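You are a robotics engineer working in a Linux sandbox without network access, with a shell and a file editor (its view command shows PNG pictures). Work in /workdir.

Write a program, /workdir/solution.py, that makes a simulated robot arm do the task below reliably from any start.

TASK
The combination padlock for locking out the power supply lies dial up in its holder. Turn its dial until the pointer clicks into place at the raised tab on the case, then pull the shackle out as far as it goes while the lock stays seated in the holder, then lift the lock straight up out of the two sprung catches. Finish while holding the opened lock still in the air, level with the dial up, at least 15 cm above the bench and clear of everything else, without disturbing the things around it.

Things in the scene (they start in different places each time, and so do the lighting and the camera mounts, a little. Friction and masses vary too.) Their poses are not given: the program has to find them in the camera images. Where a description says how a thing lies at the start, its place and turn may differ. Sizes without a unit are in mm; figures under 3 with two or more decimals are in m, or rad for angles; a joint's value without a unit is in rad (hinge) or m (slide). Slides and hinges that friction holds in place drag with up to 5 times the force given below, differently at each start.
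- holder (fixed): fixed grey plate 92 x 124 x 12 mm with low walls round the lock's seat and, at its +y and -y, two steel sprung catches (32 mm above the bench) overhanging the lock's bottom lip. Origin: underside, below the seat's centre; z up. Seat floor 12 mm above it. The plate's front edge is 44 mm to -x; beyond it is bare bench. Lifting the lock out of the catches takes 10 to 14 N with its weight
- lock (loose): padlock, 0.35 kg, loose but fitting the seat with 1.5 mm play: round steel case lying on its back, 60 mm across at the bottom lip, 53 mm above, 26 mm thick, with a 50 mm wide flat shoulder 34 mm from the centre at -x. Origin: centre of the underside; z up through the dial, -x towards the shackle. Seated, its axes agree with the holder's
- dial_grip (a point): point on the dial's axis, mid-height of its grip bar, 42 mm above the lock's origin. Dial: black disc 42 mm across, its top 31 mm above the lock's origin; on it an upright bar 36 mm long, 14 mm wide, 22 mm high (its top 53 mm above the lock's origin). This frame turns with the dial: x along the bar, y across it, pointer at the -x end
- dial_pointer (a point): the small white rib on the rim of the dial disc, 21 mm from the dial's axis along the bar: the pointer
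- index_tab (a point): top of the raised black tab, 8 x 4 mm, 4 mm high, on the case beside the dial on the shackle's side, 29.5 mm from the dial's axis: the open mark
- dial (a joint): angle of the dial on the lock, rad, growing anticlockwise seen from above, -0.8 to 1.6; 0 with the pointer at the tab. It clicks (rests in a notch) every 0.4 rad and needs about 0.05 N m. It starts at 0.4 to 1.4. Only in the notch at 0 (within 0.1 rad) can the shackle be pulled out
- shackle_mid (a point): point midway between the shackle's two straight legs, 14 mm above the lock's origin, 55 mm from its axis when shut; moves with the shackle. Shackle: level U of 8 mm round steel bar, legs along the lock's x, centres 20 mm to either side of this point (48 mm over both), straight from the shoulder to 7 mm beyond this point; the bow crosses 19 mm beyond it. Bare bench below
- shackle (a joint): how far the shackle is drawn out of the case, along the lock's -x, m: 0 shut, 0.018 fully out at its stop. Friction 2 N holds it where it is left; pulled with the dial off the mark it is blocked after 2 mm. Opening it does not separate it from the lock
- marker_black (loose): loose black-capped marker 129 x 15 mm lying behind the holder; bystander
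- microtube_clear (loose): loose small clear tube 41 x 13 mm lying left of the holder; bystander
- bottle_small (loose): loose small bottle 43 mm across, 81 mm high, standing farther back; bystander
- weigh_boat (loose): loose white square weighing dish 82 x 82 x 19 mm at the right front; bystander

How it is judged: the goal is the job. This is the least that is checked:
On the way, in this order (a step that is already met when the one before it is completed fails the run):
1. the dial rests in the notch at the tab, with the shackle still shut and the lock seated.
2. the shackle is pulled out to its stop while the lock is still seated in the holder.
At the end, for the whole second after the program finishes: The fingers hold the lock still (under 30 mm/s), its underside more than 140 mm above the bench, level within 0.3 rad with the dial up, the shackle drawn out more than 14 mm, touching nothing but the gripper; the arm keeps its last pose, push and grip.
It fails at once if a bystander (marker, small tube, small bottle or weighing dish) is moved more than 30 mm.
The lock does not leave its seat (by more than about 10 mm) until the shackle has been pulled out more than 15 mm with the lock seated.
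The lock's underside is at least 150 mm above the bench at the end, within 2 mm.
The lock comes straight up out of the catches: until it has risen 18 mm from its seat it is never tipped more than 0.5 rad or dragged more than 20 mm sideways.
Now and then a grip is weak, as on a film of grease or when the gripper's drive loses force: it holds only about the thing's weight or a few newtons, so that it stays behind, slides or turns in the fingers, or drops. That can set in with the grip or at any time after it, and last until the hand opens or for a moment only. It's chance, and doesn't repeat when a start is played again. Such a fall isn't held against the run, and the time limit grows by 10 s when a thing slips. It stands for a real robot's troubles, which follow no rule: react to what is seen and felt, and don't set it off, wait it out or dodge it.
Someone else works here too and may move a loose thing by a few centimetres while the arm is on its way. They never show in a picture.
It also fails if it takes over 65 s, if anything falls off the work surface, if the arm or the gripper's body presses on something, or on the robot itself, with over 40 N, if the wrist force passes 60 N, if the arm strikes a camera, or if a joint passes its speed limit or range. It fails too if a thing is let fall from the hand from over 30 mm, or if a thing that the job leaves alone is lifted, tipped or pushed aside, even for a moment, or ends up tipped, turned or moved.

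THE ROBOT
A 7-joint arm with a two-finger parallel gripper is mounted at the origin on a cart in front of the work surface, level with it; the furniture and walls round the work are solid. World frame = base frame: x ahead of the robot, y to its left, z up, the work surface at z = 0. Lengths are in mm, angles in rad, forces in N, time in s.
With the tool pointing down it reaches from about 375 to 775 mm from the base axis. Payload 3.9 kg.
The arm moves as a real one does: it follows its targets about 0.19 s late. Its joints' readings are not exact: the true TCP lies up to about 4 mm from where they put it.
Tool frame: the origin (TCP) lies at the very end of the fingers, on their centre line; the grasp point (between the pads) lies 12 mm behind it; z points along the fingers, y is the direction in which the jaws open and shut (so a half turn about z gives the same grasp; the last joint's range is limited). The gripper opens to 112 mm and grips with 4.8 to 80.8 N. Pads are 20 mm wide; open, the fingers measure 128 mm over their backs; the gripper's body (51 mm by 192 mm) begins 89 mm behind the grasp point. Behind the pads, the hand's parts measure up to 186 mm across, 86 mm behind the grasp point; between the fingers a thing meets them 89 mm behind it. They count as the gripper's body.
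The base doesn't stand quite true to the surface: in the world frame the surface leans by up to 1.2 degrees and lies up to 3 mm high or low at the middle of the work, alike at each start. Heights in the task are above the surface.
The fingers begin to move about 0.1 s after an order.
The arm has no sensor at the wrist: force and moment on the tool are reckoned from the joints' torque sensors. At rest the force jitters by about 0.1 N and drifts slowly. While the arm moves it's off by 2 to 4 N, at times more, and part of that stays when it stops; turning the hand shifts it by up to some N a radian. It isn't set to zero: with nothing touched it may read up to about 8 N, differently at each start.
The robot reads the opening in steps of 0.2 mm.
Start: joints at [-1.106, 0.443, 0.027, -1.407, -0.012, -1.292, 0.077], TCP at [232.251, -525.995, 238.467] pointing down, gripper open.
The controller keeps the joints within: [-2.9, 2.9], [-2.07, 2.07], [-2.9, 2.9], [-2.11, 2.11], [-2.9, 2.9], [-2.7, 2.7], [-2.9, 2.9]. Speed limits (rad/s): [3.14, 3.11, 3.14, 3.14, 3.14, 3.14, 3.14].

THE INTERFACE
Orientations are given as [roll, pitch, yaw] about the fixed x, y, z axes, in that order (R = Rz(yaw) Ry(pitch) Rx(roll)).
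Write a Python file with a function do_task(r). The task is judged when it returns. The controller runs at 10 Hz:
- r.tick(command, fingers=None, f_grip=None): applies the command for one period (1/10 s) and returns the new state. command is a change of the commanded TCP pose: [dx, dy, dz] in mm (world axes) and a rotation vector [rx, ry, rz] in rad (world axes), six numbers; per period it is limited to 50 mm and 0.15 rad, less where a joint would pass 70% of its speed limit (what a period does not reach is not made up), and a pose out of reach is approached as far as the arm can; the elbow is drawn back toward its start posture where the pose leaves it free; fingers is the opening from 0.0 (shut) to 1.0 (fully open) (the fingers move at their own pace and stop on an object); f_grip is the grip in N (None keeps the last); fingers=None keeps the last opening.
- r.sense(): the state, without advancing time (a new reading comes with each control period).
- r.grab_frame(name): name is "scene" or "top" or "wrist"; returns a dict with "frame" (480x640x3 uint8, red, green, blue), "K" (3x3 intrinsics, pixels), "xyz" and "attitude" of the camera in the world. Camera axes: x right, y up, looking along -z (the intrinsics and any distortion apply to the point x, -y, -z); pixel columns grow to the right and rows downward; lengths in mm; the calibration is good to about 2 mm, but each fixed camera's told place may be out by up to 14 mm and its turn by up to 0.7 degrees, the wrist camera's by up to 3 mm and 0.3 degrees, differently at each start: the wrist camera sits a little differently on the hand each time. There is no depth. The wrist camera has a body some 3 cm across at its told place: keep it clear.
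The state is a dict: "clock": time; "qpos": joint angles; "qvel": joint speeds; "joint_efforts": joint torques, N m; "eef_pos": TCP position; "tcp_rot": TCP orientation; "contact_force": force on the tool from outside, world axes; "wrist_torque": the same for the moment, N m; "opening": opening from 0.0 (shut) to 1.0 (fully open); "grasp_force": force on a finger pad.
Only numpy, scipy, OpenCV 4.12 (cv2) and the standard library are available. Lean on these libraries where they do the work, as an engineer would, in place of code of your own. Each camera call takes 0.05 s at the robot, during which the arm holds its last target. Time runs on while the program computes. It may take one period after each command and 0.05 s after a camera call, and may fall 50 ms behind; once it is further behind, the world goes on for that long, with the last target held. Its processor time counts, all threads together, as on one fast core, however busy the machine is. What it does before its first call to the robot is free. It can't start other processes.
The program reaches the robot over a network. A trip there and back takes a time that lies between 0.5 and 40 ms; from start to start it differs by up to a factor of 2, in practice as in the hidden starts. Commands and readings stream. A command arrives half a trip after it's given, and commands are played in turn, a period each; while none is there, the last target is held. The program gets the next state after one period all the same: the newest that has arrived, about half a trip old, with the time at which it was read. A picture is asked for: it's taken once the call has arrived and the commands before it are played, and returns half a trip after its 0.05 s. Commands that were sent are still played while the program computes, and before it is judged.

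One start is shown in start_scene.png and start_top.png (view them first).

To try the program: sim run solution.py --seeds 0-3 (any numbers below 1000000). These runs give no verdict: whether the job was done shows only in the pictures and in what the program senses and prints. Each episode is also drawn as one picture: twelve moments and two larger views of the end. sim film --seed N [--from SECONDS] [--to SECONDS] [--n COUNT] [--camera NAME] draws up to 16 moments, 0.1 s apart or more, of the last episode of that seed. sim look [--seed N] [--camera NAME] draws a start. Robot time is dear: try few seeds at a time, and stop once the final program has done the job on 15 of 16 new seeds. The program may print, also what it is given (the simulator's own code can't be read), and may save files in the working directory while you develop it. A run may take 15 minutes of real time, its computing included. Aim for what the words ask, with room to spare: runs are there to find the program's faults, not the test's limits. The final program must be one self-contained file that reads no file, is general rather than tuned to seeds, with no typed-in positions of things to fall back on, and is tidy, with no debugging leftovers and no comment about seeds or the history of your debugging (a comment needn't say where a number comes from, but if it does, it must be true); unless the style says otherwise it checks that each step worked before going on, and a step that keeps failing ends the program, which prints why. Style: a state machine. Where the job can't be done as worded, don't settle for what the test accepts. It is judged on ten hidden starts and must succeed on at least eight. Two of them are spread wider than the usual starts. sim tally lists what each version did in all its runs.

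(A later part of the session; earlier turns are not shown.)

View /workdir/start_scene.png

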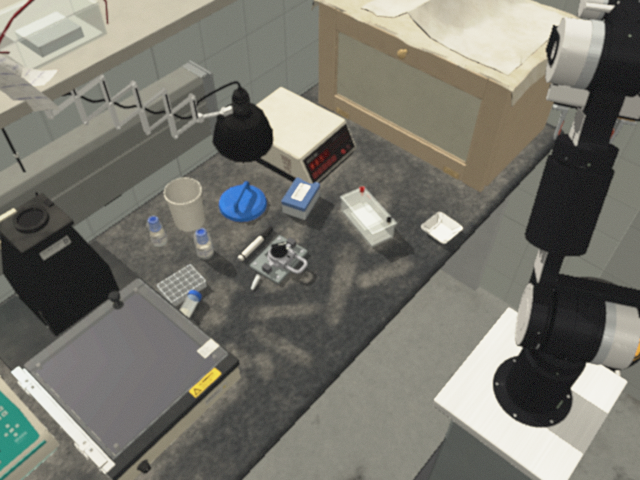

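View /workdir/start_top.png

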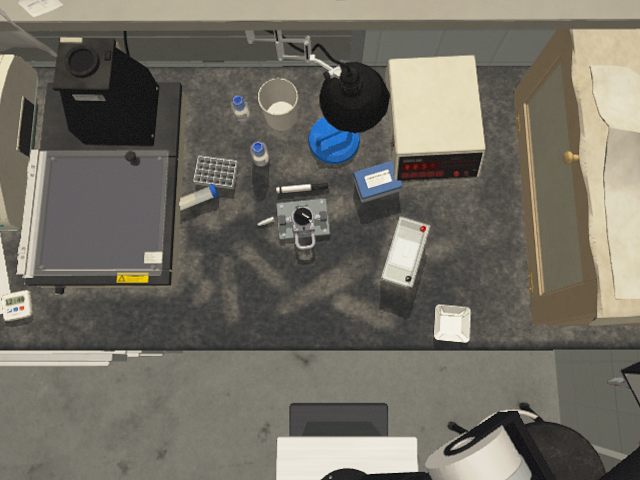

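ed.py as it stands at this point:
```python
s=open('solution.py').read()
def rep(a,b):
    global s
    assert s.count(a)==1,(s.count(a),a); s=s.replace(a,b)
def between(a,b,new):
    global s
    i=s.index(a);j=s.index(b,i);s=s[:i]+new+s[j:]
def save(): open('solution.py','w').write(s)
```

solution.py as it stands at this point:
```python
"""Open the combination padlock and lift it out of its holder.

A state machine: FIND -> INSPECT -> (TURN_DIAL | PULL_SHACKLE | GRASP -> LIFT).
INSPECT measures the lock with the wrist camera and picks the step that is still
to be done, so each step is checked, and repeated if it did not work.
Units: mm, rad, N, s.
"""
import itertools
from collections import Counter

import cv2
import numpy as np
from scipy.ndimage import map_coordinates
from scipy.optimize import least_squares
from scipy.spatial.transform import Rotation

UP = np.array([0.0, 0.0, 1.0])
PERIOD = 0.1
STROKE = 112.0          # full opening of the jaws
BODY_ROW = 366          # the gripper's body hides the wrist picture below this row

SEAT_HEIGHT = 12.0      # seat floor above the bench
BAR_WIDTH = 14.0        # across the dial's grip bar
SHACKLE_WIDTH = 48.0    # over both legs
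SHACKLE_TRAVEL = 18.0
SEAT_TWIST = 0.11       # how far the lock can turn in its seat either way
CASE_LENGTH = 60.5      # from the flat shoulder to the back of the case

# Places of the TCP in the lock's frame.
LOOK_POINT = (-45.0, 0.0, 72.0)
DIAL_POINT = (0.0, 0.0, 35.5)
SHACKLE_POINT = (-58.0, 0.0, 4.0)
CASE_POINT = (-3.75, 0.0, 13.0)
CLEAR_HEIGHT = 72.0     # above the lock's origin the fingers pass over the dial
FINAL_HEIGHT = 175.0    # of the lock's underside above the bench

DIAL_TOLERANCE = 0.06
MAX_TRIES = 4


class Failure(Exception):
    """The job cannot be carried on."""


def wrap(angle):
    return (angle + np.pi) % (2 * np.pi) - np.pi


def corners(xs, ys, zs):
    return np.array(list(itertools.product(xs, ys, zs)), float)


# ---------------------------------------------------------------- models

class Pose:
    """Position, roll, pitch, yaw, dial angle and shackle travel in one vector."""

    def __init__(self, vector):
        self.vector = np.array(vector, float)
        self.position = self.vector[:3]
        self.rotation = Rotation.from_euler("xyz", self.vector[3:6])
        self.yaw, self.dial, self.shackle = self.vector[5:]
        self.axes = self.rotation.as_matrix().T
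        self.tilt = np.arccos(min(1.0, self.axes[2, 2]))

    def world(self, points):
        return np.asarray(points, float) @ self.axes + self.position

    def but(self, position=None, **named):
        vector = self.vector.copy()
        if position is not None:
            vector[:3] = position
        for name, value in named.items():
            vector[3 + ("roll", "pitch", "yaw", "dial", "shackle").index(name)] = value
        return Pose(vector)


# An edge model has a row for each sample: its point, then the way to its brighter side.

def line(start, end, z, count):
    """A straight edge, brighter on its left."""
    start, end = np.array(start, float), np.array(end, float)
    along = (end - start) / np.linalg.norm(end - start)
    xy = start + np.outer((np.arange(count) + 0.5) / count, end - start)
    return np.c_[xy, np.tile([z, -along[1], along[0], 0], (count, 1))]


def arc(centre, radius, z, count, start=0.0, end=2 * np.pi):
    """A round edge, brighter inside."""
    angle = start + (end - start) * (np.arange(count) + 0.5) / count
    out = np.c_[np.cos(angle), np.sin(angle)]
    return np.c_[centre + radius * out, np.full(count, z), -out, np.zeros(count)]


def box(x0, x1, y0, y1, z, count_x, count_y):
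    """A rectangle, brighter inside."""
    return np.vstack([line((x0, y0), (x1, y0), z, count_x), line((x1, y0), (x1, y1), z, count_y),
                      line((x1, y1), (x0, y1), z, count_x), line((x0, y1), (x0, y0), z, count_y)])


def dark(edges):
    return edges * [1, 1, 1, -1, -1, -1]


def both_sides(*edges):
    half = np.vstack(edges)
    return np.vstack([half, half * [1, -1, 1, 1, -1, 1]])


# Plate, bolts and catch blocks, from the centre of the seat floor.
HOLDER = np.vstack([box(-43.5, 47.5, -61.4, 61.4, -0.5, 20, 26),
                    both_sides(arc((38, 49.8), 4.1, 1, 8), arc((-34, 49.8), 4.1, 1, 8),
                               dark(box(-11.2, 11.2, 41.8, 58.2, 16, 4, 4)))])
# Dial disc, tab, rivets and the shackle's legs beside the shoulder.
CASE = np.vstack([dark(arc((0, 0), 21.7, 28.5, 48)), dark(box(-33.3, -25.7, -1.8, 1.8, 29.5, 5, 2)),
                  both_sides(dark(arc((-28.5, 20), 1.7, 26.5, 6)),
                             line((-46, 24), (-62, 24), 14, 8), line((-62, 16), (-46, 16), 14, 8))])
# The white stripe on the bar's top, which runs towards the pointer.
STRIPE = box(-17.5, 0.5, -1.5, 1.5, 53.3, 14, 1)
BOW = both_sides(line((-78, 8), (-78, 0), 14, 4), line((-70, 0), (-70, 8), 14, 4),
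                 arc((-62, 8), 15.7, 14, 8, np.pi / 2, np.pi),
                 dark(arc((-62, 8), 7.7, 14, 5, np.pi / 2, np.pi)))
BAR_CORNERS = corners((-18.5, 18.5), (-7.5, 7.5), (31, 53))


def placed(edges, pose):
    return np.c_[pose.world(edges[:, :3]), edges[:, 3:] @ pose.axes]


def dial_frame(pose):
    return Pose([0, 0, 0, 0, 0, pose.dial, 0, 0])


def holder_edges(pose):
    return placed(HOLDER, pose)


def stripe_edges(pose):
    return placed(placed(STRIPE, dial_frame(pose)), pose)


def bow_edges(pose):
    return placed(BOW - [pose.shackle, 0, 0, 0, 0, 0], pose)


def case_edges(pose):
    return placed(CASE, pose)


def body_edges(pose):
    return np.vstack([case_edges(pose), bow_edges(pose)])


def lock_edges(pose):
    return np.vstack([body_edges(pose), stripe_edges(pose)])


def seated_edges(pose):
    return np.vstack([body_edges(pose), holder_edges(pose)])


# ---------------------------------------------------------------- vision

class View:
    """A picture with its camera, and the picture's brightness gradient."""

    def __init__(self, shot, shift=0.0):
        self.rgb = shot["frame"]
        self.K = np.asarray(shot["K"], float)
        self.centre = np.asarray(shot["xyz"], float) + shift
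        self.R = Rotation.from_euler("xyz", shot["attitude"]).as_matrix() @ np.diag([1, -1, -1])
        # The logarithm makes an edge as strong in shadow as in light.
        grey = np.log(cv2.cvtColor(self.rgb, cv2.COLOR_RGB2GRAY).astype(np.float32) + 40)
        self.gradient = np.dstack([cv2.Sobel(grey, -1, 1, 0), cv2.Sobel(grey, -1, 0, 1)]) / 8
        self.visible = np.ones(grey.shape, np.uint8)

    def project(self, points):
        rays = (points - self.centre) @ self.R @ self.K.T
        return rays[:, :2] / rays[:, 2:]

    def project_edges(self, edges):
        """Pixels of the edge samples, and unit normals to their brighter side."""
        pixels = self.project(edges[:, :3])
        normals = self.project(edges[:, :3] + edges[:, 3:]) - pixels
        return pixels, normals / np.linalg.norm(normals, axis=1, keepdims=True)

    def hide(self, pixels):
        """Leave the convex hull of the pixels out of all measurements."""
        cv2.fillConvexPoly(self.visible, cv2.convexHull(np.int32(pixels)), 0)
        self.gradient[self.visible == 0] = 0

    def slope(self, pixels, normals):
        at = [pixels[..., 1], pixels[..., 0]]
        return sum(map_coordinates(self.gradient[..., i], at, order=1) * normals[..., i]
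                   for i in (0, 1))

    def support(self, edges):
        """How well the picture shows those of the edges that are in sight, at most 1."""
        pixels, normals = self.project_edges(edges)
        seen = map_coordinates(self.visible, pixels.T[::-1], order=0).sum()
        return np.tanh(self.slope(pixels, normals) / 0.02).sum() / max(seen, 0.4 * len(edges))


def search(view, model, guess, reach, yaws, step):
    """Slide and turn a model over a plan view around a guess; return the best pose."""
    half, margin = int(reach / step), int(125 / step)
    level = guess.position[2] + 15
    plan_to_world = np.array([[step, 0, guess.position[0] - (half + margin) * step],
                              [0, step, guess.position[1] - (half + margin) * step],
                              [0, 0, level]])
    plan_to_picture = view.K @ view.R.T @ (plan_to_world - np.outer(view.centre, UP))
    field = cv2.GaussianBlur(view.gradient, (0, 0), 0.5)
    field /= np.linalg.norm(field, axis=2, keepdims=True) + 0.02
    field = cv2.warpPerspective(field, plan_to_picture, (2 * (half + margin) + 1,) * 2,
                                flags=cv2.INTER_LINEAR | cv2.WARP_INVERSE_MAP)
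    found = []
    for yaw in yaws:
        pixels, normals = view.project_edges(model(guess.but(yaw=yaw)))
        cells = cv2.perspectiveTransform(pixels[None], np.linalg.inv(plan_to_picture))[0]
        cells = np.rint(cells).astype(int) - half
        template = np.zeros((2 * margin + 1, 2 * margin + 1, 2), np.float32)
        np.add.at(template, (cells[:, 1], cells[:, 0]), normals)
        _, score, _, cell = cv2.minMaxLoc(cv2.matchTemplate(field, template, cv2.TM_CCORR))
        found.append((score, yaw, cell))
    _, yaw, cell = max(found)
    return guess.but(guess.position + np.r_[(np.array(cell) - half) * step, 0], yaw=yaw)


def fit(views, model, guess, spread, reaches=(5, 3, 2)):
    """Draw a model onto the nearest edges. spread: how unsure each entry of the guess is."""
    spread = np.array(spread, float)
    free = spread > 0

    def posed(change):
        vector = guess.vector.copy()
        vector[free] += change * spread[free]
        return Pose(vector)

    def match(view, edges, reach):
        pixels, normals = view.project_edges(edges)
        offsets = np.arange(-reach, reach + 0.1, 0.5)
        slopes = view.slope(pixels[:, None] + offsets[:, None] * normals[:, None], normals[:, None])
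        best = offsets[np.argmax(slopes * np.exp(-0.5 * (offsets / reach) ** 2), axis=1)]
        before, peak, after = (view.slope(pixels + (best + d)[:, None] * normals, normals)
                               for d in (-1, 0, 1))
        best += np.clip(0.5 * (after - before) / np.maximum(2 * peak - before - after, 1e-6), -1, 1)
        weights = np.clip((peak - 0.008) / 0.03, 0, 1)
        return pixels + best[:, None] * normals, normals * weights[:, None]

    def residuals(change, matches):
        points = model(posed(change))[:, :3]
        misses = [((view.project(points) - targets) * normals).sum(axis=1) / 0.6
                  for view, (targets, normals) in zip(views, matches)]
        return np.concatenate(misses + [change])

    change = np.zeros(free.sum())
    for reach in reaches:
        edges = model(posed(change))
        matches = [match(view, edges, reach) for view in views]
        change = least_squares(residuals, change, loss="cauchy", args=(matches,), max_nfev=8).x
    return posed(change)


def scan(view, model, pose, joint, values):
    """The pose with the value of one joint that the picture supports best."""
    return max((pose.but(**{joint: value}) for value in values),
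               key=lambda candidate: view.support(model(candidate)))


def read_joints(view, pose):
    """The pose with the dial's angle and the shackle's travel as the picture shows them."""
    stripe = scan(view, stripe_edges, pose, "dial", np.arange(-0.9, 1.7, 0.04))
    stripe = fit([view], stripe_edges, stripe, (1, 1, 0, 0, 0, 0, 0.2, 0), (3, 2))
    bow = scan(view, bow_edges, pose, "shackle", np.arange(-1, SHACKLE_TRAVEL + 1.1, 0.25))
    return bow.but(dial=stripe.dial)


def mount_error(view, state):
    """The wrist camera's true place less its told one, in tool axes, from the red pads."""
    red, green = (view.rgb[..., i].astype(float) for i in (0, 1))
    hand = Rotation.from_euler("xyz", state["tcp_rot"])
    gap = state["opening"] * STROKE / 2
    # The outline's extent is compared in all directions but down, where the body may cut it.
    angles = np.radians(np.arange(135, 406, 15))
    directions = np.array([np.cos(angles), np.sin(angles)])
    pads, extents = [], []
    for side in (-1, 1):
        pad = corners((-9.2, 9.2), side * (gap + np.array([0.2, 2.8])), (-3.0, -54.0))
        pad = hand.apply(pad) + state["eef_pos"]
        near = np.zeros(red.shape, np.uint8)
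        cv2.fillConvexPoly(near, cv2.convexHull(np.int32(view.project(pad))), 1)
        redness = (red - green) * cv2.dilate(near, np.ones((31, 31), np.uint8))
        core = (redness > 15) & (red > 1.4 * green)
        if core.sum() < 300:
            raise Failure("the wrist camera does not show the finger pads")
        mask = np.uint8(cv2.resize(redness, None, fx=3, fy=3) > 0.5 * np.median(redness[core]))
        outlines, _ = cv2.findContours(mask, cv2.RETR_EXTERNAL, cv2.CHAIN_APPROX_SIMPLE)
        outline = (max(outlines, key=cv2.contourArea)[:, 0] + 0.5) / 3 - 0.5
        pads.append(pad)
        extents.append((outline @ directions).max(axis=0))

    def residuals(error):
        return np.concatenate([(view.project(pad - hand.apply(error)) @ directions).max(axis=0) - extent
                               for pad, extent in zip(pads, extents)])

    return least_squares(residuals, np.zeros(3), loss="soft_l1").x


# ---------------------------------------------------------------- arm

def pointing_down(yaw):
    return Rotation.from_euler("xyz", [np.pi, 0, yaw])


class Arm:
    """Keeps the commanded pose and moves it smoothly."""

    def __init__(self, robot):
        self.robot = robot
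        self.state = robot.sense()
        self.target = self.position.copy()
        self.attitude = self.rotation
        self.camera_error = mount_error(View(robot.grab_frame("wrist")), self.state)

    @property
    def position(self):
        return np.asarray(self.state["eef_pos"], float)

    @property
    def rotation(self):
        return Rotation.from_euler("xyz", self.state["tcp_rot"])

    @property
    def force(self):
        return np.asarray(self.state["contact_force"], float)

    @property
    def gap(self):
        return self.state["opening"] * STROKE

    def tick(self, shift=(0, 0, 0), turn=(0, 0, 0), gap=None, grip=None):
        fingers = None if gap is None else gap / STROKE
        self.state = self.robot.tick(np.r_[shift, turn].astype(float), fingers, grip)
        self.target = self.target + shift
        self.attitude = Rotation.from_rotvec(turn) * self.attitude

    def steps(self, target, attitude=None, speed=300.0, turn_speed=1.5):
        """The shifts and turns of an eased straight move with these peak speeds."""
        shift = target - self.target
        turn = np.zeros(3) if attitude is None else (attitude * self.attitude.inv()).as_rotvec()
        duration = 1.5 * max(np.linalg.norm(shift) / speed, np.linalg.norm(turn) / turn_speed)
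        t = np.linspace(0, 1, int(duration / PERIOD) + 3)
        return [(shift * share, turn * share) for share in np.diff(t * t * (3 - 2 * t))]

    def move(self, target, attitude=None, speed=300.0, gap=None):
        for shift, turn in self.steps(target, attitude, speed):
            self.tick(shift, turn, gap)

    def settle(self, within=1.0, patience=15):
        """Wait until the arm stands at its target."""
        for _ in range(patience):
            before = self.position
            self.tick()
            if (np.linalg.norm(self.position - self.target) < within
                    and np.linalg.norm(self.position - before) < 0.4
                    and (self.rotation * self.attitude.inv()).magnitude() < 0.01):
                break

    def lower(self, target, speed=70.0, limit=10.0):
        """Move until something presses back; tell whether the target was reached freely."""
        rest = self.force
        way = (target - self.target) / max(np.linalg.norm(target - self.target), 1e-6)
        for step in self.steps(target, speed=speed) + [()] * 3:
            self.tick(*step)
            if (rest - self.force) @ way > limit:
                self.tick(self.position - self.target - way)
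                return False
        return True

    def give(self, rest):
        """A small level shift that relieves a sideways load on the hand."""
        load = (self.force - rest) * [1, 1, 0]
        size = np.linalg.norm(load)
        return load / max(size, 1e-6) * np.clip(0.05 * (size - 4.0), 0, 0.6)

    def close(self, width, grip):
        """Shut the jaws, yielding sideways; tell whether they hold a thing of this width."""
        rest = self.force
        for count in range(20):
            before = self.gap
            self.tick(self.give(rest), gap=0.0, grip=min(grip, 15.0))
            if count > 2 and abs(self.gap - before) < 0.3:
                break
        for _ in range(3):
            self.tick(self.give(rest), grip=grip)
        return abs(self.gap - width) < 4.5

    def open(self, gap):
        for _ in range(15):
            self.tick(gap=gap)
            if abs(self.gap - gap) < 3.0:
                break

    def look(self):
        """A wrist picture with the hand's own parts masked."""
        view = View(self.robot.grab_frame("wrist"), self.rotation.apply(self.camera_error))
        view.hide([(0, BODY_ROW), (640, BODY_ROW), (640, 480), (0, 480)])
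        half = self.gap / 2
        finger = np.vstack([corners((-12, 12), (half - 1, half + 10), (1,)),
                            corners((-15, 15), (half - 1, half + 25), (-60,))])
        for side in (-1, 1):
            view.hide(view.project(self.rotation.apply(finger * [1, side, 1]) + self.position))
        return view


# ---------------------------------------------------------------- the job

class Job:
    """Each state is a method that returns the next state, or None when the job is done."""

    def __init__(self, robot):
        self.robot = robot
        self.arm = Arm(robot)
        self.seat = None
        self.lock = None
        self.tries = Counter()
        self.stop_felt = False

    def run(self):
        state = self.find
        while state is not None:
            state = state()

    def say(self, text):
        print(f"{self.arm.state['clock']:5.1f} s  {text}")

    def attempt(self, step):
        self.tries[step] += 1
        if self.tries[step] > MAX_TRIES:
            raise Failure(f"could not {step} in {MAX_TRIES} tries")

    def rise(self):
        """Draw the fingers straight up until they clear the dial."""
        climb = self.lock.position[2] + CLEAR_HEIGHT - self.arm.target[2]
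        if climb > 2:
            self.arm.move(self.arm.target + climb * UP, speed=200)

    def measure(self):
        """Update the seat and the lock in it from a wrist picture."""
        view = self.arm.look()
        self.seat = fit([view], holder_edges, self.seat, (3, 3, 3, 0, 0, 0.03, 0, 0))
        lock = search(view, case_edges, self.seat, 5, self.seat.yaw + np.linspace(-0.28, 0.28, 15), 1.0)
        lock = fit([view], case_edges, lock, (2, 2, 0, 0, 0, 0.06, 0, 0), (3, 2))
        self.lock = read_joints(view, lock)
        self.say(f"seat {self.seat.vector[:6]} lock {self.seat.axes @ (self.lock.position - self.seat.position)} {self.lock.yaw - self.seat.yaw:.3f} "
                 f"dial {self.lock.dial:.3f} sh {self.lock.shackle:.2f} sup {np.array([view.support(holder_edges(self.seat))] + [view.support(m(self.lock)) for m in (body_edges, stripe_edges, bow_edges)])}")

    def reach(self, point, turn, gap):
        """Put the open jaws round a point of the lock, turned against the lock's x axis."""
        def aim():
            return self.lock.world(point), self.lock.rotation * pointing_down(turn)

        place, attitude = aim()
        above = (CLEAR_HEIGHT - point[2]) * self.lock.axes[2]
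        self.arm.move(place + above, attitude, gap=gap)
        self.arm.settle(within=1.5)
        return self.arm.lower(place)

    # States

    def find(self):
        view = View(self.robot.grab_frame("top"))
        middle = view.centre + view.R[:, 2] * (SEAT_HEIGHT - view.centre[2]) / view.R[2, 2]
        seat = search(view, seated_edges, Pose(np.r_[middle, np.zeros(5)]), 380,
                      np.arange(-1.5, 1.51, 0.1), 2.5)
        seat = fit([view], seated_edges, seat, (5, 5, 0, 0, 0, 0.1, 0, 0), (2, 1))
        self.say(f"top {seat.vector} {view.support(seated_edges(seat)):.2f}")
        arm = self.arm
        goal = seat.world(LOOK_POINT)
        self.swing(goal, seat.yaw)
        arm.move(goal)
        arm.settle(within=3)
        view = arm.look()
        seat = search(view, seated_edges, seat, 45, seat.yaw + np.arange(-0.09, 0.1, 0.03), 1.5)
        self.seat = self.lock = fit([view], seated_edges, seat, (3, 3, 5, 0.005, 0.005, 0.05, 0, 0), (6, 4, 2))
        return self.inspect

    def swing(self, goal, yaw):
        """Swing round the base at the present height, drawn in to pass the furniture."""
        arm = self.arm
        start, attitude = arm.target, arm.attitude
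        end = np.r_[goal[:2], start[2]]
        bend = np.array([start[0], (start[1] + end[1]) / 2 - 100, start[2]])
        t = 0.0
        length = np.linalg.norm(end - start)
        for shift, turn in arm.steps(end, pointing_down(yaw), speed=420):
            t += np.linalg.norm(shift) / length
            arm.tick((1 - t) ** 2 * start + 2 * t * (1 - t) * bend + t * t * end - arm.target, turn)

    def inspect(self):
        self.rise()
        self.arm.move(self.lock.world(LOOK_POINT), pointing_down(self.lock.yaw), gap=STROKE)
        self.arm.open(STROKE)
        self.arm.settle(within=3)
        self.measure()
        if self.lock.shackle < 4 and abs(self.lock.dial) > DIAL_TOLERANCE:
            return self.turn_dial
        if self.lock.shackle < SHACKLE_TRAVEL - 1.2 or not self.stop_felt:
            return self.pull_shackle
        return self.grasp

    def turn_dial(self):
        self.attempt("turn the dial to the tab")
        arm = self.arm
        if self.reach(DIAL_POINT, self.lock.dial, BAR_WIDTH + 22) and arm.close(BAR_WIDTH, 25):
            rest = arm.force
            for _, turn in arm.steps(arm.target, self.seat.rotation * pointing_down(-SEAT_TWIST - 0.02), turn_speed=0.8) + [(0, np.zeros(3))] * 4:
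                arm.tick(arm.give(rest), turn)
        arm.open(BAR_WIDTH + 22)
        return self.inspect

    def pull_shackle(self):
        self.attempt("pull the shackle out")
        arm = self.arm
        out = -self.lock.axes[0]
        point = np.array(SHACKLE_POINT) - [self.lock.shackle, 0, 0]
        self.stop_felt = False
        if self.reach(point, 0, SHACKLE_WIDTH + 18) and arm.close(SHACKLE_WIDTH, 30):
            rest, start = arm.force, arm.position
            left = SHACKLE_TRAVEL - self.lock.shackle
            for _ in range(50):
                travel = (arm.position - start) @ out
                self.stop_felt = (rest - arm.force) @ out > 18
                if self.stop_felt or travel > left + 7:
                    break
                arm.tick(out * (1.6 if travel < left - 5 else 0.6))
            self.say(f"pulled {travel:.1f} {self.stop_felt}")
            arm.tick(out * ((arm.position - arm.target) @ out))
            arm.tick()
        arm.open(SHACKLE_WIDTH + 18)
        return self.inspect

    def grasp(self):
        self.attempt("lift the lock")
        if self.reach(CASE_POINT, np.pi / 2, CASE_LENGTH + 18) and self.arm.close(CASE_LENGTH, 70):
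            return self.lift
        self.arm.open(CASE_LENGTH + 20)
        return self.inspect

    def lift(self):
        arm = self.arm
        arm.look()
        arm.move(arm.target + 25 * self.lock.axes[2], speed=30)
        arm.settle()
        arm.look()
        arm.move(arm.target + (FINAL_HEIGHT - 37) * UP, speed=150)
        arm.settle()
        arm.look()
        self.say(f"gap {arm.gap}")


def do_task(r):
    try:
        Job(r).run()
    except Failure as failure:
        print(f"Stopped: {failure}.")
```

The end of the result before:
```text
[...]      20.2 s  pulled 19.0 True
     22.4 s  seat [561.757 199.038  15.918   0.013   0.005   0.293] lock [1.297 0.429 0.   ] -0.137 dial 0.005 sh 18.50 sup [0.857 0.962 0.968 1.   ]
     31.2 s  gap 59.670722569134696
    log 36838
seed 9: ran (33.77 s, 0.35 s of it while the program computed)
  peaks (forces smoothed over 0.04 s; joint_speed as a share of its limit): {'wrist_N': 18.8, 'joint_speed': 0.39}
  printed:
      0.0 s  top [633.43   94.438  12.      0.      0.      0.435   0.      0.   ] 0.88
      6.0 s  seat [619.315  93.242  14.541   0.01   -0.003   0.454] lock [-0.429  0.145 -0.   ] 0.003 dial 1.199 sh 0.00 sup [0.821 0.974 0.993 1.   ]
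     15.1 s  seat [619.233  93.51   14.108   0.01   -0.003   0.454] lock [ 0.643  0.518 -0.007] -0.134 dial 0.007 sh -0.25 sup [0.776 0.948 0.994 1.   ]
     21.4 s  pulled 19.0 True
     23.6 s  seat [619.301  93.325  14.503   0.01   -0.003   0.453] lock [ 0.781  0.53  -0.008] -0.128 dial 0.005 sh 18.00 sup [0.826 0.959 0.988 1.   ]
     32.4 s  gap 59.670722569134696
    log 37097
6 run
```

```bash
cd /workdir; cat > e2.py <<'E'
from ed import *
import ed
between("def search(","def fit(",'''def search(view, model, candidates, reach, step):
    """Slide poses that share a place over a plan view; return them shifted, best first."""
    x, y, z = candidates[0].position
    half, margin = int(reach / step), int(125 / step)
    plan_to_world = np.array([[step, 0, x - (half + margin) * step],
                              [0, step, y - (half + margin) * step],
                              [0, 0, z + 15]])
    plan_to_picture = view.K @ view.R.T @ (plan_to_world - np.outer(view.centre, UP))
    field = cv2.GaussianBlur(view.gradient, (0, 0), 0.7)
    field /= np.linalg.norm(field, axis=2, keepdims=True) + 0.02
    field = cv2.warpPerspective(field, plan_to_picture, (2 * (half + margin) + 1,) * 2,
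                                flags=cv2.INTER_LINEAR | cv2.WARP_INVERSE_MAP)
    found = {}
    for pose in candidates:
        pixels, normals = view.project_edges(model(pose))
        cells = cv2.perspectiveTransform(pixels[None], np.linalg.inv(plan_to_picture))[0]
        cells = np.clip(np.rint(cells).astype(int) - half, 0, 2 * margin)
        template = np.zeros((2 * margin + 1, 2 * margin + 1, 2), np.float32)
        np.add.at(template, (cells[:, 1], cells[:, 0]), normals)
        _, score, _, cell = cv2.minMaxLoc(cv2.matchTemplate(field, template, cv2.TM_CCORR))
        found[pose.but(pose.position + np.r_[(np.array(cell) - half) * step, 0])] = score
    return sorted(found, key=found.get, reverse=True)


def variants(pose, turns, tilts=(0,), lifts=(0,)):
    return [pose.but(pose.position + lift * UP, roll=pose.roll + roll, pitch=pose.pitch + pitch,
                     yaw=pose.yaw + turn)
            for turn, roll, pitch, lift in itertools.product(turns, tilts, tilts, lifts)]


''')
rep("self.yaw, self.dial, self.shackle = self.vector[5:]","self.roll, self.pitch, self.yaw, self.dial, self.shackle = self.vector[3:]")
i=ed.s.index("class Job:")
ed.s=ed.s[:i]+'''class Job:
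    """Each state is a method that returns the next state, or None when the job is done."""

    def __init__(self, robot):
        self.robot = robot
        self.arm = Arm(robot)
        self.seat = None
        self.lock = None            # where the lock was last seen lying
        self.seated = True
        self.stop_felt = False
        self.hold = None
        self.tries = Counter()

    def run(self):
        state = self.find
        while state is not None:
            state = state()

    # Helpers

    def say(self, text):
        print(f"{self.arm.state['clock']:5.1f} s  {text}")

    def attempt(self, step):
        self.tries[step] += 1
        if self.tries[step] > MAX_TRIES:
            raise Failure(f"could not {step} in {MAX_TRIES} tries")

    def view_of(self, place, yaw, height=CLEAR_HEIGHT, aside=0.0):
        """Rise, bring the wrist camera over a place with the jaws open, and take a picture."""
        arm = self.arm
        attitude = pointing_down(yaw)
        goal = place + attitude.apply([-LOOK_AHEAD, aside, -height])
        if goal[2] - arm.target[2] > 5:
            arm.move(np.r_[arm.target[:2], goal[2]], speed=200)
        arm.move(goal, attitude, gap=STROKE)
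        arm.open(STROKE)
        arm.settle(within=3)
        return arm.look()

    def nearer_half_turn(self, turn):
        """Of the two hand turns that give the same grasp, the one easier on the wrist."""
        return min((turn, turn - np.pi), key=lambda t: abs(wrap(self.lock.yaw + t - EASY_YAW)))

    def take(self, point, turn, width, grip):
        """Grip the lock at a point, the hand turned against its x axis; tell whether it worked."""
        arm, axis = self.arm, self.lock.axes[2]
        place = self.lock.world(point)
        arm.move(place + (CLEAR_HEIGHT - point[2]) * axis, self.lock.rotation * pointing_down(turn),
                 gap=width + JAW_ROOM)
        arm.settle(within=1.5)
        return arm.lower(place) < 3 and arm.close(width, grip)

    def carried(self):
        """Where the lock should be if it has moved with the hand."""
        turn = self.arm.rotation * self.hold.rotation.inv()
        roll, pitch, yaw = (turn * self.lock.rotation).as_euler("xyz")
        return self.lock.but(self.arm.position + turn.apply(self.lock.position - self.hold.position),
                             roll=roll, pitch=pitch, yaw=yaw)

    def still_gripped(self):
        return abs(self.arm.gap - self.hold.gap) < 2.5

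    def carry(self, target, speed, attitude=None):
        """Move with the lock; return its pose as seen in the hand, or None if it has slipped."""
        arm = self.arm
        for step in arm.steps(target, attitude, speed, turn_speed=0.6) + [()] * 3:
            arm.tick(*step)
            if not self.still_gripped():
                return None
        expected = self.carried()
        view = arm.look()
        slid = max((expected.but(expected.position - slide * expected.axes[2])
                    for slide in np.arange(-3, 16)), key=lambda pose: view.support(lock_edges(pose)))
        seen = fit([view], lock_edges, slid, (2, 2, 2, 0.03, 0.03, 0.03, 0, 0))
        slide = (expected.position - seen.position) @ expected.axes[2]
        support = view.support(lock_edges(seen))
        self.say(f"in the hand: slid {slide:.1f} mm, tilt {seen.tilt:.2f} rad, match {support:.2f}")
        arm.tick()
        secure = self.still_gripped() and support > 0.3 and slide < MAX_SLIDE
        return seen if secure else None

    # States

    def find(self):
        """Find the holder in the top picture, go there and find it in the wrist picture."""
        view = View(self.robot.grab_frame("top"))
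        middle = view.centre + view.R[:, 2] * (SEAT_HEIGHT - view.centre[2]) / view.R[2, 2]
        guess = Pose(np.r_[middle, np.zeros(5)])
        seat = search(view, seated_edges, variants(guess, np.linspace(-1.5, 1.5, 31)), 380, 2.5)[0]
        seat = fit([view], seated_edges, seat, (5, 5, 0, 0, 0, 0.1, 0, 0), (2, 1))
        if view.support(seated_edges(seat)) < GOOD_MATCH:
            raise Failure("the top camera does not show the lock in its holder")
        self.arm.swing(seat.world((-LOOK_AHEAD, 0, 0)), pointing_down(seat.yaw))
        for aside in SIDE_STEPS:
            view = self.view_of(seat.position, seat.yaw, CLEAR_HEIGHT + 8, aside)
            found = search(view, seated_edges, variants(seat, np.linspace(-0.09, 0.09, 7)), 60, 1.5)[0]
            found = fit([view], seated_edges, found, (3, 3, 5, 0.005, 0.005, 0.05, 0, 0), (6, 4, 2))
            if view.support(seated_edges(found)) > GOOD_MATCH:
                self.seat = self.lock = found
                return self.inspect
        raise Failure("the wrist camera does not show the lock in its holder")

    def inspect(self):
        """Measure the lock in its seat."""
        view = self.view_of(self.seat.position, self.lock.yaw)
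        self.seat = fit([view], holder_edges, self.seat, (3, 3, 3, 0, 0, 0.03, 0, 0))
        lock = search(view, case_edges, variants(self.seat, np.linspace(-0.28, 0.28, 15)), 5, 1.0)[0]
        lock = read_joints(view, fit([view], case_edges, lock, (2, 2, 0, 0, 0, 0.06, 0, 0), (3, 2)))
        if min(view.support(case_edges(lock)), view.support(stripe_edges(lock))) < GOOD_MATCH:
            return self.relocate
        self.lock, self.seated = lock, True
        return self.choose

    def choose(self):
        """Go on to the first step that the measured lock still needs."""
        lock = self.lock
        self.say(f"dial at {lock.dial:.2f} rad, shackle out {lock.shackle:.1f} mm, "
                 f"lock {'seated' if self.seated else 'out of its seat'}")
        if not self.seated:
            if lock.shackle < SHACKLE_TRAVEL - 3.5:
                raise Failure("the lock lies out of its seat with the shackle not out")
            return self.grasp
        if lock.shackle < 4 and abs(lock.dial) > DIAL_TOLERANCE:
            return self.turn_dial
        if lock.shackle < SHACKLE_TRAVEL - 1.5 or not self.stop_felt:
            return self.pull_shackle
        return self.grasp

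    def turn_dial(self):
        self.attempt("turn the dial to the tab")
        arm, lock = self.arm, self.lock
        if self.take(DIAL_POINT, lock.dial, BAR_WIDTH, 30):
            # The dial drags the case round with it as far as the seat allows.
            way = -np.sign(lock.dial)
            slack = max(0.0, SEAT_TWIST - way * wrap(lock.yaw - self.seat.yaw))
            goal = lock.rotation * pointing_down(way * min(slack, SEAT_TWIST))
            rest = arm.force
            for _, turn in arm.steps(arm.target, goal, turn_speed=0.8):
                arm.tick(arm.give(rest), turn)
            for _ in range(4):
                arm.tick(arm.give(rest))
        arm.open(BAR_WIDTH + JAW_ROOM)
        return self.inspect

    def pull_shackle(self):
        self.attempt("pull the shackle out")
        arm, lock = self.arm, self.lock
        self.stop_felt = False
        if self.take(np.array(SHACKLE_POINT) - [lock.shackle, 0, 0], 0, SHACKLE_WIDTH, 35):
            out, left = -lock.axes[0], SHACKLE_TRAVEL - lock.shackle
            rest, start = arm.force, arm.position
            for _ in range(60):
                travel = (arm.position - start) @ out
                self.stop_felt = (rest - arm.force) @ out > STOP_FORCE
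                if self.stop_felt or travel > left + 7:
                    break
                arm.tick(out * (1.6 if travel < left - 4 else 0.8))
            arm.tick(out * ((arm.position - arm.target) @ out))
            arm.tick()
        arm.open(SHACKLE_WIDTH + JAW_ROOM)
        return self.inspect

    def grasp(self):
        """Grip the case between the catches; a fallen lock is safer taken by its upright bar."""
        self.attempt("lift the lock")
        arm = self.arm
        point, width = (CASE_POINT, CASE_LENGTH) if self.seated else (DIAL_POINT, BAR_LENGTH)
        turn = self.nearer_half_turn(np.pi / 2 + (0 if self.seated else self.lock.dial))
        if self.take(point, turn, width, 75):
            self.hold = Hold(arm.position, arm.rotation, arm.gap)
            return self.lift
        arm.open(width + JAW_ROOM)
        return self.relocate

    def lift(self):
        """Ease the lock out of the catches, then raise it level, checking the hold each time."""
        arm = self.arm
        seen = self.carry(arm.target + 25 * UP, speed=30)
        if seen is not None:
            bench = self.seat.position[2] - SEAT_HEIGHT
            level = Rotation.align_vectors([UP], [seen.axes[2]])[0] * arm.attitude
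            seen = self.carry(arm.target + (bench + FINAL_HEIGHT - seen.position[2]) * UP, 150, level)
            if seen is not None and seen.tilt < 0.2:
                self.say(f"done: holding the open lock {seen.position[2] - bench:.0f} mm above the bench")
                return None
        return self.set_down

    def set_down(self):
        """After a slip: lower whatever is still between the fingers before letting go."""
        arm = self.arm
        self.say("the lock has slipped")
        arm.tick(arm.position - arm.target)
        for _ in range(4):
            arm.tick()
        if arm.gap > 5:
            above = self.hold.position + 45 * UP
            if arm.target[2] > above[2]:
                arm.move(above, self.hold.rotation, speed=150)
                arm.settle(within=3)
        if arm.gap > 5:
            arm.lower(self.hold.position, creep=np.inf, limit=6.0)
        arm.open(self.hold.gap + JAW_ROOM)
        return self.relocate

    def relocate(self):
        """Find the lock however it lies round the holder, from two sides."""
        self.attempt("find the lock again")
        yaw = self.arm.attitude.as_euler("xyz")[2]
        first = self.view_of(self.seat.position, yaw, 130, SIDE_STEPS[self.tries["find the lock again"] - 1])
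        guess = self.seat.but(dial=self.lock.dial, shackle=self.lock.shackle)
        guess = search(first, lock_edges, variants(guess, np.linspace(-np.pi, np.pi, 64)), 150, 2.0)[0]
        guesses = search(first, lock_edges, variants(guess, np.linspace(-0.2, 0.2, 5),
                                                     np.linspace(-0.6, 0.6, 7), (-6, 12)), 20, 2.0)
        views = [first, self.view_of(guess.position, yaw, 100, -50)]
        spread = (5, 5, 10, 0.15, 0.15, 0.1, 0.05, 1)

        def match(pose):
            return np.mean([view.support(lock_edges(pose)) for view in views])

        fits = [fit(views, lock_edges, fit([first], lock_edges, pose, spread, (5, 3)), spread, (8, 4, 2))
                for pose in guesses[:6]]
        lock = read_joints(views[1], max(fits, key=match))
        offset = self.seat.axes @ (lock.position - self.seat.position)
        self.say(f"lock at {offset.round()} mm from its seat, tilt {lock.tilt:.2f} rad, match {match(lock):.2f}")
        if match(lock) < GOOD_MATCH:
            return self.relocate
        self.seated = np.linalg.norm(offset) < 5 and lock.tilt < 0.08
        if self.seated:
            lock = lock.but(lock.position - offset[2] * UP, roll=self.seat.roll, pitch=self.seat.pitch)
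        self.lock = lock
        return self.choose


def do_task(r):
    try:
        Job(r).run()
    except Failure as failure:
        print(f"Stopped: {failure}.")
'''
between("    def lower(","    def give(",'''    def swing(self, goal, attitude):
        """Go over a goal at the present height, on a curve that keeps off the bench's side."""
        start = self.target
        end = np.r_[goal[:2], start[2]]
        bend = start + [0, 0.4 * (end[1] - start[1]), 0]
        t = 0.0
        for shift, turn in self.steps(end, attitude, speed=420):
            t += np.linalg.norm(shift) / np.linalg.norm(end - start)
            self.tick((1 - t) ** 2 * start + 2 * t * (1 - t) * bend + t * t * end - self.target, turn)

    def lower(self, target, creep=4.0, limit=10.0):
        """Move, the last stretch slowly, until something presses back; return the way left."""
        rest = self.force
        length = np.linalg.norm(target - self.target)
        way = (target - self.target) / max(length, 1e-6)
        slow = int(min(creep, length))
        for step in self.steps(target - slow * way, speed=80) + [(way,)] * slow + [()] * 2:
            self.tick(*step)
            if (rest - self.force) @ way > limit:
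                self.tick(self.position - self.target - way)
                break
        return (target - self.position) @ way

''')
rep("from collections import Counter","from collections import Counter, namedtuple")
rep("LOOK_POINT = (-45.0, 0.0, 72.0)\n","")
rep("SEAT_TWIST = 0.11 ","SEAT_TWIST = 0.135")
rep("SHACKLE_WIDTH = 48","BAR_LENGTH = 36.0\nSHACKLE_WIDTH = 48")
rep("""DIAL_TOLERANCE = 0.06
MAX_TRIES = 4
""","""LOOK_AHEAD = 45.0       # the wrist camera sees best this far along the tool's x axis
SIDE_STEPS = (0, 35, -35, 70)   # a look that fails is repeated from these sides
JAW_ROOM = 20.0         # the jaws open this much wider than what they take
EASY_YAW = 0.7          # hand yaws are kept near this, well inside the last joint's range
STOP_FORCE = 18.0       # a pull well above the shackle's friction

DIAL_TOLERANCE = 0.06
MAX_SLIDE = 5.5         # of the lock in the fingers
GOOD_MATCH = 0.5        # least support of a model in a picture
MAX_TRIES = 4

Hold = namedtuple("Hold", "position rotation gap")   # the hand when it gripped the lock
""")
save()
E
python3 e2.py; cat > drop.txt <<'E'
def _hook(s,c,f,g):
    if not hasattr(s,'h'):
        s.h=np.random.default_rng(int(s.F[1]['xyz'][2]*1000)).uniform(60,188);s.n=0
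    if s.n==0 and s.st['grasp_force']>60 and s.st['eef_pos'][2]>s.h: s.n=1;print('DROP at',s.st['eef_pos'][2],s.st['clock'])
    if 1<=s.n<=3:
        f=s.st['opening']+.03 if s.n==1 else (0. if s.n==3 else None);s.n+=1
    return c,f,g
E
cat solution.py wrap.txt drop.txt > dev.py; sim run dev.py --seeds 10-15 | grep -v "peaks_"
```

```text
seed 10: ran (48.59 s, 1.71 s of it while the program computed)
  peaks (forces smoothed over 0.04 s; joint_speed as a share of its limit): {'wrist_N': 17.89, 'joint_speed': 0.42}
  printed:
      5.4 s  dial at 1.21 rad, shackle out 0.2 mm, lock seated
     15.1 s  dial at 0.00 rad, shackle out -0.2 mm, lock seated
     23.8 s  dial at 0.00 rad, shackle out 17.8 mm, lock seated
     30.7 s  in the hand: slid 0.9 mm, tilt 0.03 rad, match 0.87
    DROP at 183.8818806296658 32.4
     32.7 s  the lock has slipped
     39.7 s  lock at [-1. -2.  7.] mm from its seat, tilt 0.21 rad, match 0.97
     39.7 s  dial at 0.01 rad, shackle out 16.5 mm, lock out of its seat
     45.1 s  in the hand: slid 0.9 mm, tilt 0.21 rad, match 0.99
     47.1 s  in the hand: slid 1.8 mm, tilt 0.00 rad, match 1.00
     47.3 s  done: holding the open lock 173 mm above the bench
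    log 37506
seed 11: ran (45.56 s, 1.72 s of it while the program computed)
  peaks (forces smoothed over 0.04 s; joint_speed as a share of its limit): {'wrist_N': 19.51, 'joint_speed': 0.41}
  printed:
      5.6 s  dial at 0.50 rad, shackle out 0.2 mm, lock seated
     13.1 s  dial at 0.01 rad, shackle out 0.5 mm, lock seated
     21.2 s  dial at 0.01 rad, shackle out 18.2 mm, lock seated
     28.1 s  in the hand: slid -0.0 mm, tilt 0.02 rad, match 0.88
    DROP at 100.64157385866449 29.0583
     29.4 s  the lock has slipped
     35.9 s  lock at [-1.  2.  7.] mm from its seat, tilt 0.25 rad, match 0.96
     35.9 s  dial at 0.00 rad, shackle out 17.5 mm, lock out of its seat
     42.1 s  in the hand: slid 1.5 mm, tilt 0.25 rad, match 0.98
     44.1 s  in the hand: slid 2.2 mm, tilt 0.01 rad, match 0.96
     44.2 s  done: holding the open lock 175 mm above the bench
    log 34435
seed 12: ran (46.33 s, 1.67 s of it while the program computed)
  peaks (forces smoothed over 0.04 s; joint_speed as a share of its limit): {'wrist_N': 20.81, 'joint_speed': 0.41}
  printed:
      6.4 s  dial at 0.49 rad, shackle out 0.2 mm, lock seated
     13.9 s  dial at 0.01 rad, shackle out 0.2 mm, lock seated
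     22.1 s  dial at 0.00 rad, shackle out 18.0 mm, lock seated
     29.1 s  in the hand: slid -1.8 mm, tilt 0.02 rad, match 0.90
    DROP at 126.14181046395414 30.2417
     30.5 s  the lock has slipped
     37.4 s  lock at [ 1. -6.  9.] mm from its seat, tilt 0.23 rad, match 0.94
     37.4 s  dial at 0.41 rad, shackle out 17.8 mm, lock out of its seat
     42.8 s  in the hand: slid 2.3 mm, tilt 0.24 rad, match 0.90
     44.8 s  in the hand: slid 2.9 mm, tilt 0.01 rad, match 0.95
     45.0 s  done: holding the open lock 173 mm above the bench
    log 37329
seed 13: ran (45.46 s, 1.77 s of it while the program computed)
  peaks (forces smoothed over 0.04 s; joint_speed as a share of its limit): {'wrist_N': 19.8, 'joint_speed': 0.4}
  printed:
      6.2 s  dial at 0.41 rad, shackle out 0.2 mm, lock seated
     13.6 s  dial at 0.00 rad, shackle out 0.2 mm, lock seated
     21.9 s  dial at 0.01 rad, shackle out 18.2 mm, lock seated
     28.8 s  in the hand: slid -4.4 mm, tilt 0.04 rad, match 0.85
    DROP at 101.7480496916221 29.75
     29.9 s  the lock has slipped
     36.3 s  lock at [ 1. -3.  9.] mm from its seat, tilt 0.23 rad, match 0.98
     36.3 s  dial at 0.01 rad, shackle out 17.5 mm, lock out of its seat
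     42.1 s  in the hand: slid -3.5 mm, tilt 0.22 rad, match 0.98
     44.0 s  in the hand: slid -2.9 mm, tilt 0.00 rad, match 0.95
     44.1 s  done: holding the open lock 174 mm above the bench
    log 35619
seed 14: ran (47.28 s, 1.62 s of it while the program computed)
  peaks (forces smoothed over 0.04 s; joint_speed as a share of its limit): {'wrist_N': 20.4, 'joint_speed': 0.51}
  printed:
      5.7 s  dial at 1.14 rad, shackle out 1.0 mm, lock seated
     14.5 s  dial at 0.01 rad, shackle out 1.0 mm, lock seated
     23.2 s  dial at 0.01 rad, shackle out 18.5 mm, lock seated
     30.1 s  in the hand: slid -4.9 mm, tilt 0.04 rad, match 0.88
    DROP at 113.98206086678748 31.225
     31.4 s  the lock has slipped
     37.8 s  lock at [ 1. -5. 10.] mm from its seat, tilt 0.24 rad, match 0.94
     37.8 s  dial at 0.00 rad, shackle out 18.8 mm, lock out of its seat
     43.9 s  in the hand: slid -2.5 mm, tilt 0.24 rad, match 0.97
     45.8 s  in the hand: slid -2.9 mm, tilt 0.01 rad, match 0.97
     46.0 s  done: holding the open lock 174 mm above the bench
    log 34533
seed 15: ran (48.02 s, 1.68 s of it while the program computed)
  peaks (forces smoothed over 0.04 s; joint_speed as a share of its limit): {'wrist_N': 18.22, 'joint_speed': 0.42}
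  printed:
      6.8 s  dial at 0.79 rad, shackle out 0.0 mm, lock seated
     15.4 s  dial at 0.00 rad, shackle out -0.2 mm, lock seated
     24.3 s  dial at 0.01 rad, shackle out 18.2 mm, lock seated
     31.3 s  in the hand: slid -5.9 mm, tilt 0.03 rad, match 0.86
    DROP at 87.84652675599666 32.225
     32.5 s  the lock has slipped
     38.8 s  lock at [ 2. -1.  3.] mm from its seat, tilt 0.01 rad, match 0.99
     38.8 s  dial at -0.01 rad, shackle out 17.0 mm, lock seated
     44.5 s  in the hand: slid -1.6 mm, tilt 0.08 rad, match 0.87
     46.5 s  in the hand: slid -1.1 mm, tilt 0.01 rad, match 0.78
     46.7 s  done: holding the open lock 174 mm above the bench
    log 34616
seed 10 drawn, picture: /workdir/pics/film_20_10.png
seed 11 drawn, picture: /workdir/pics/film_20_11.png
seed 12 drawn, picture: /workdir/pics/film_20_12.png
seed 13 drawn, picture: /workdir/pics/film_20_13.png
seed 14 drawn, picture: /workdir/pics/film_20_14.png
seed 15 drawn, picture: /workdir/pics/film_20_15.png
6 run
```

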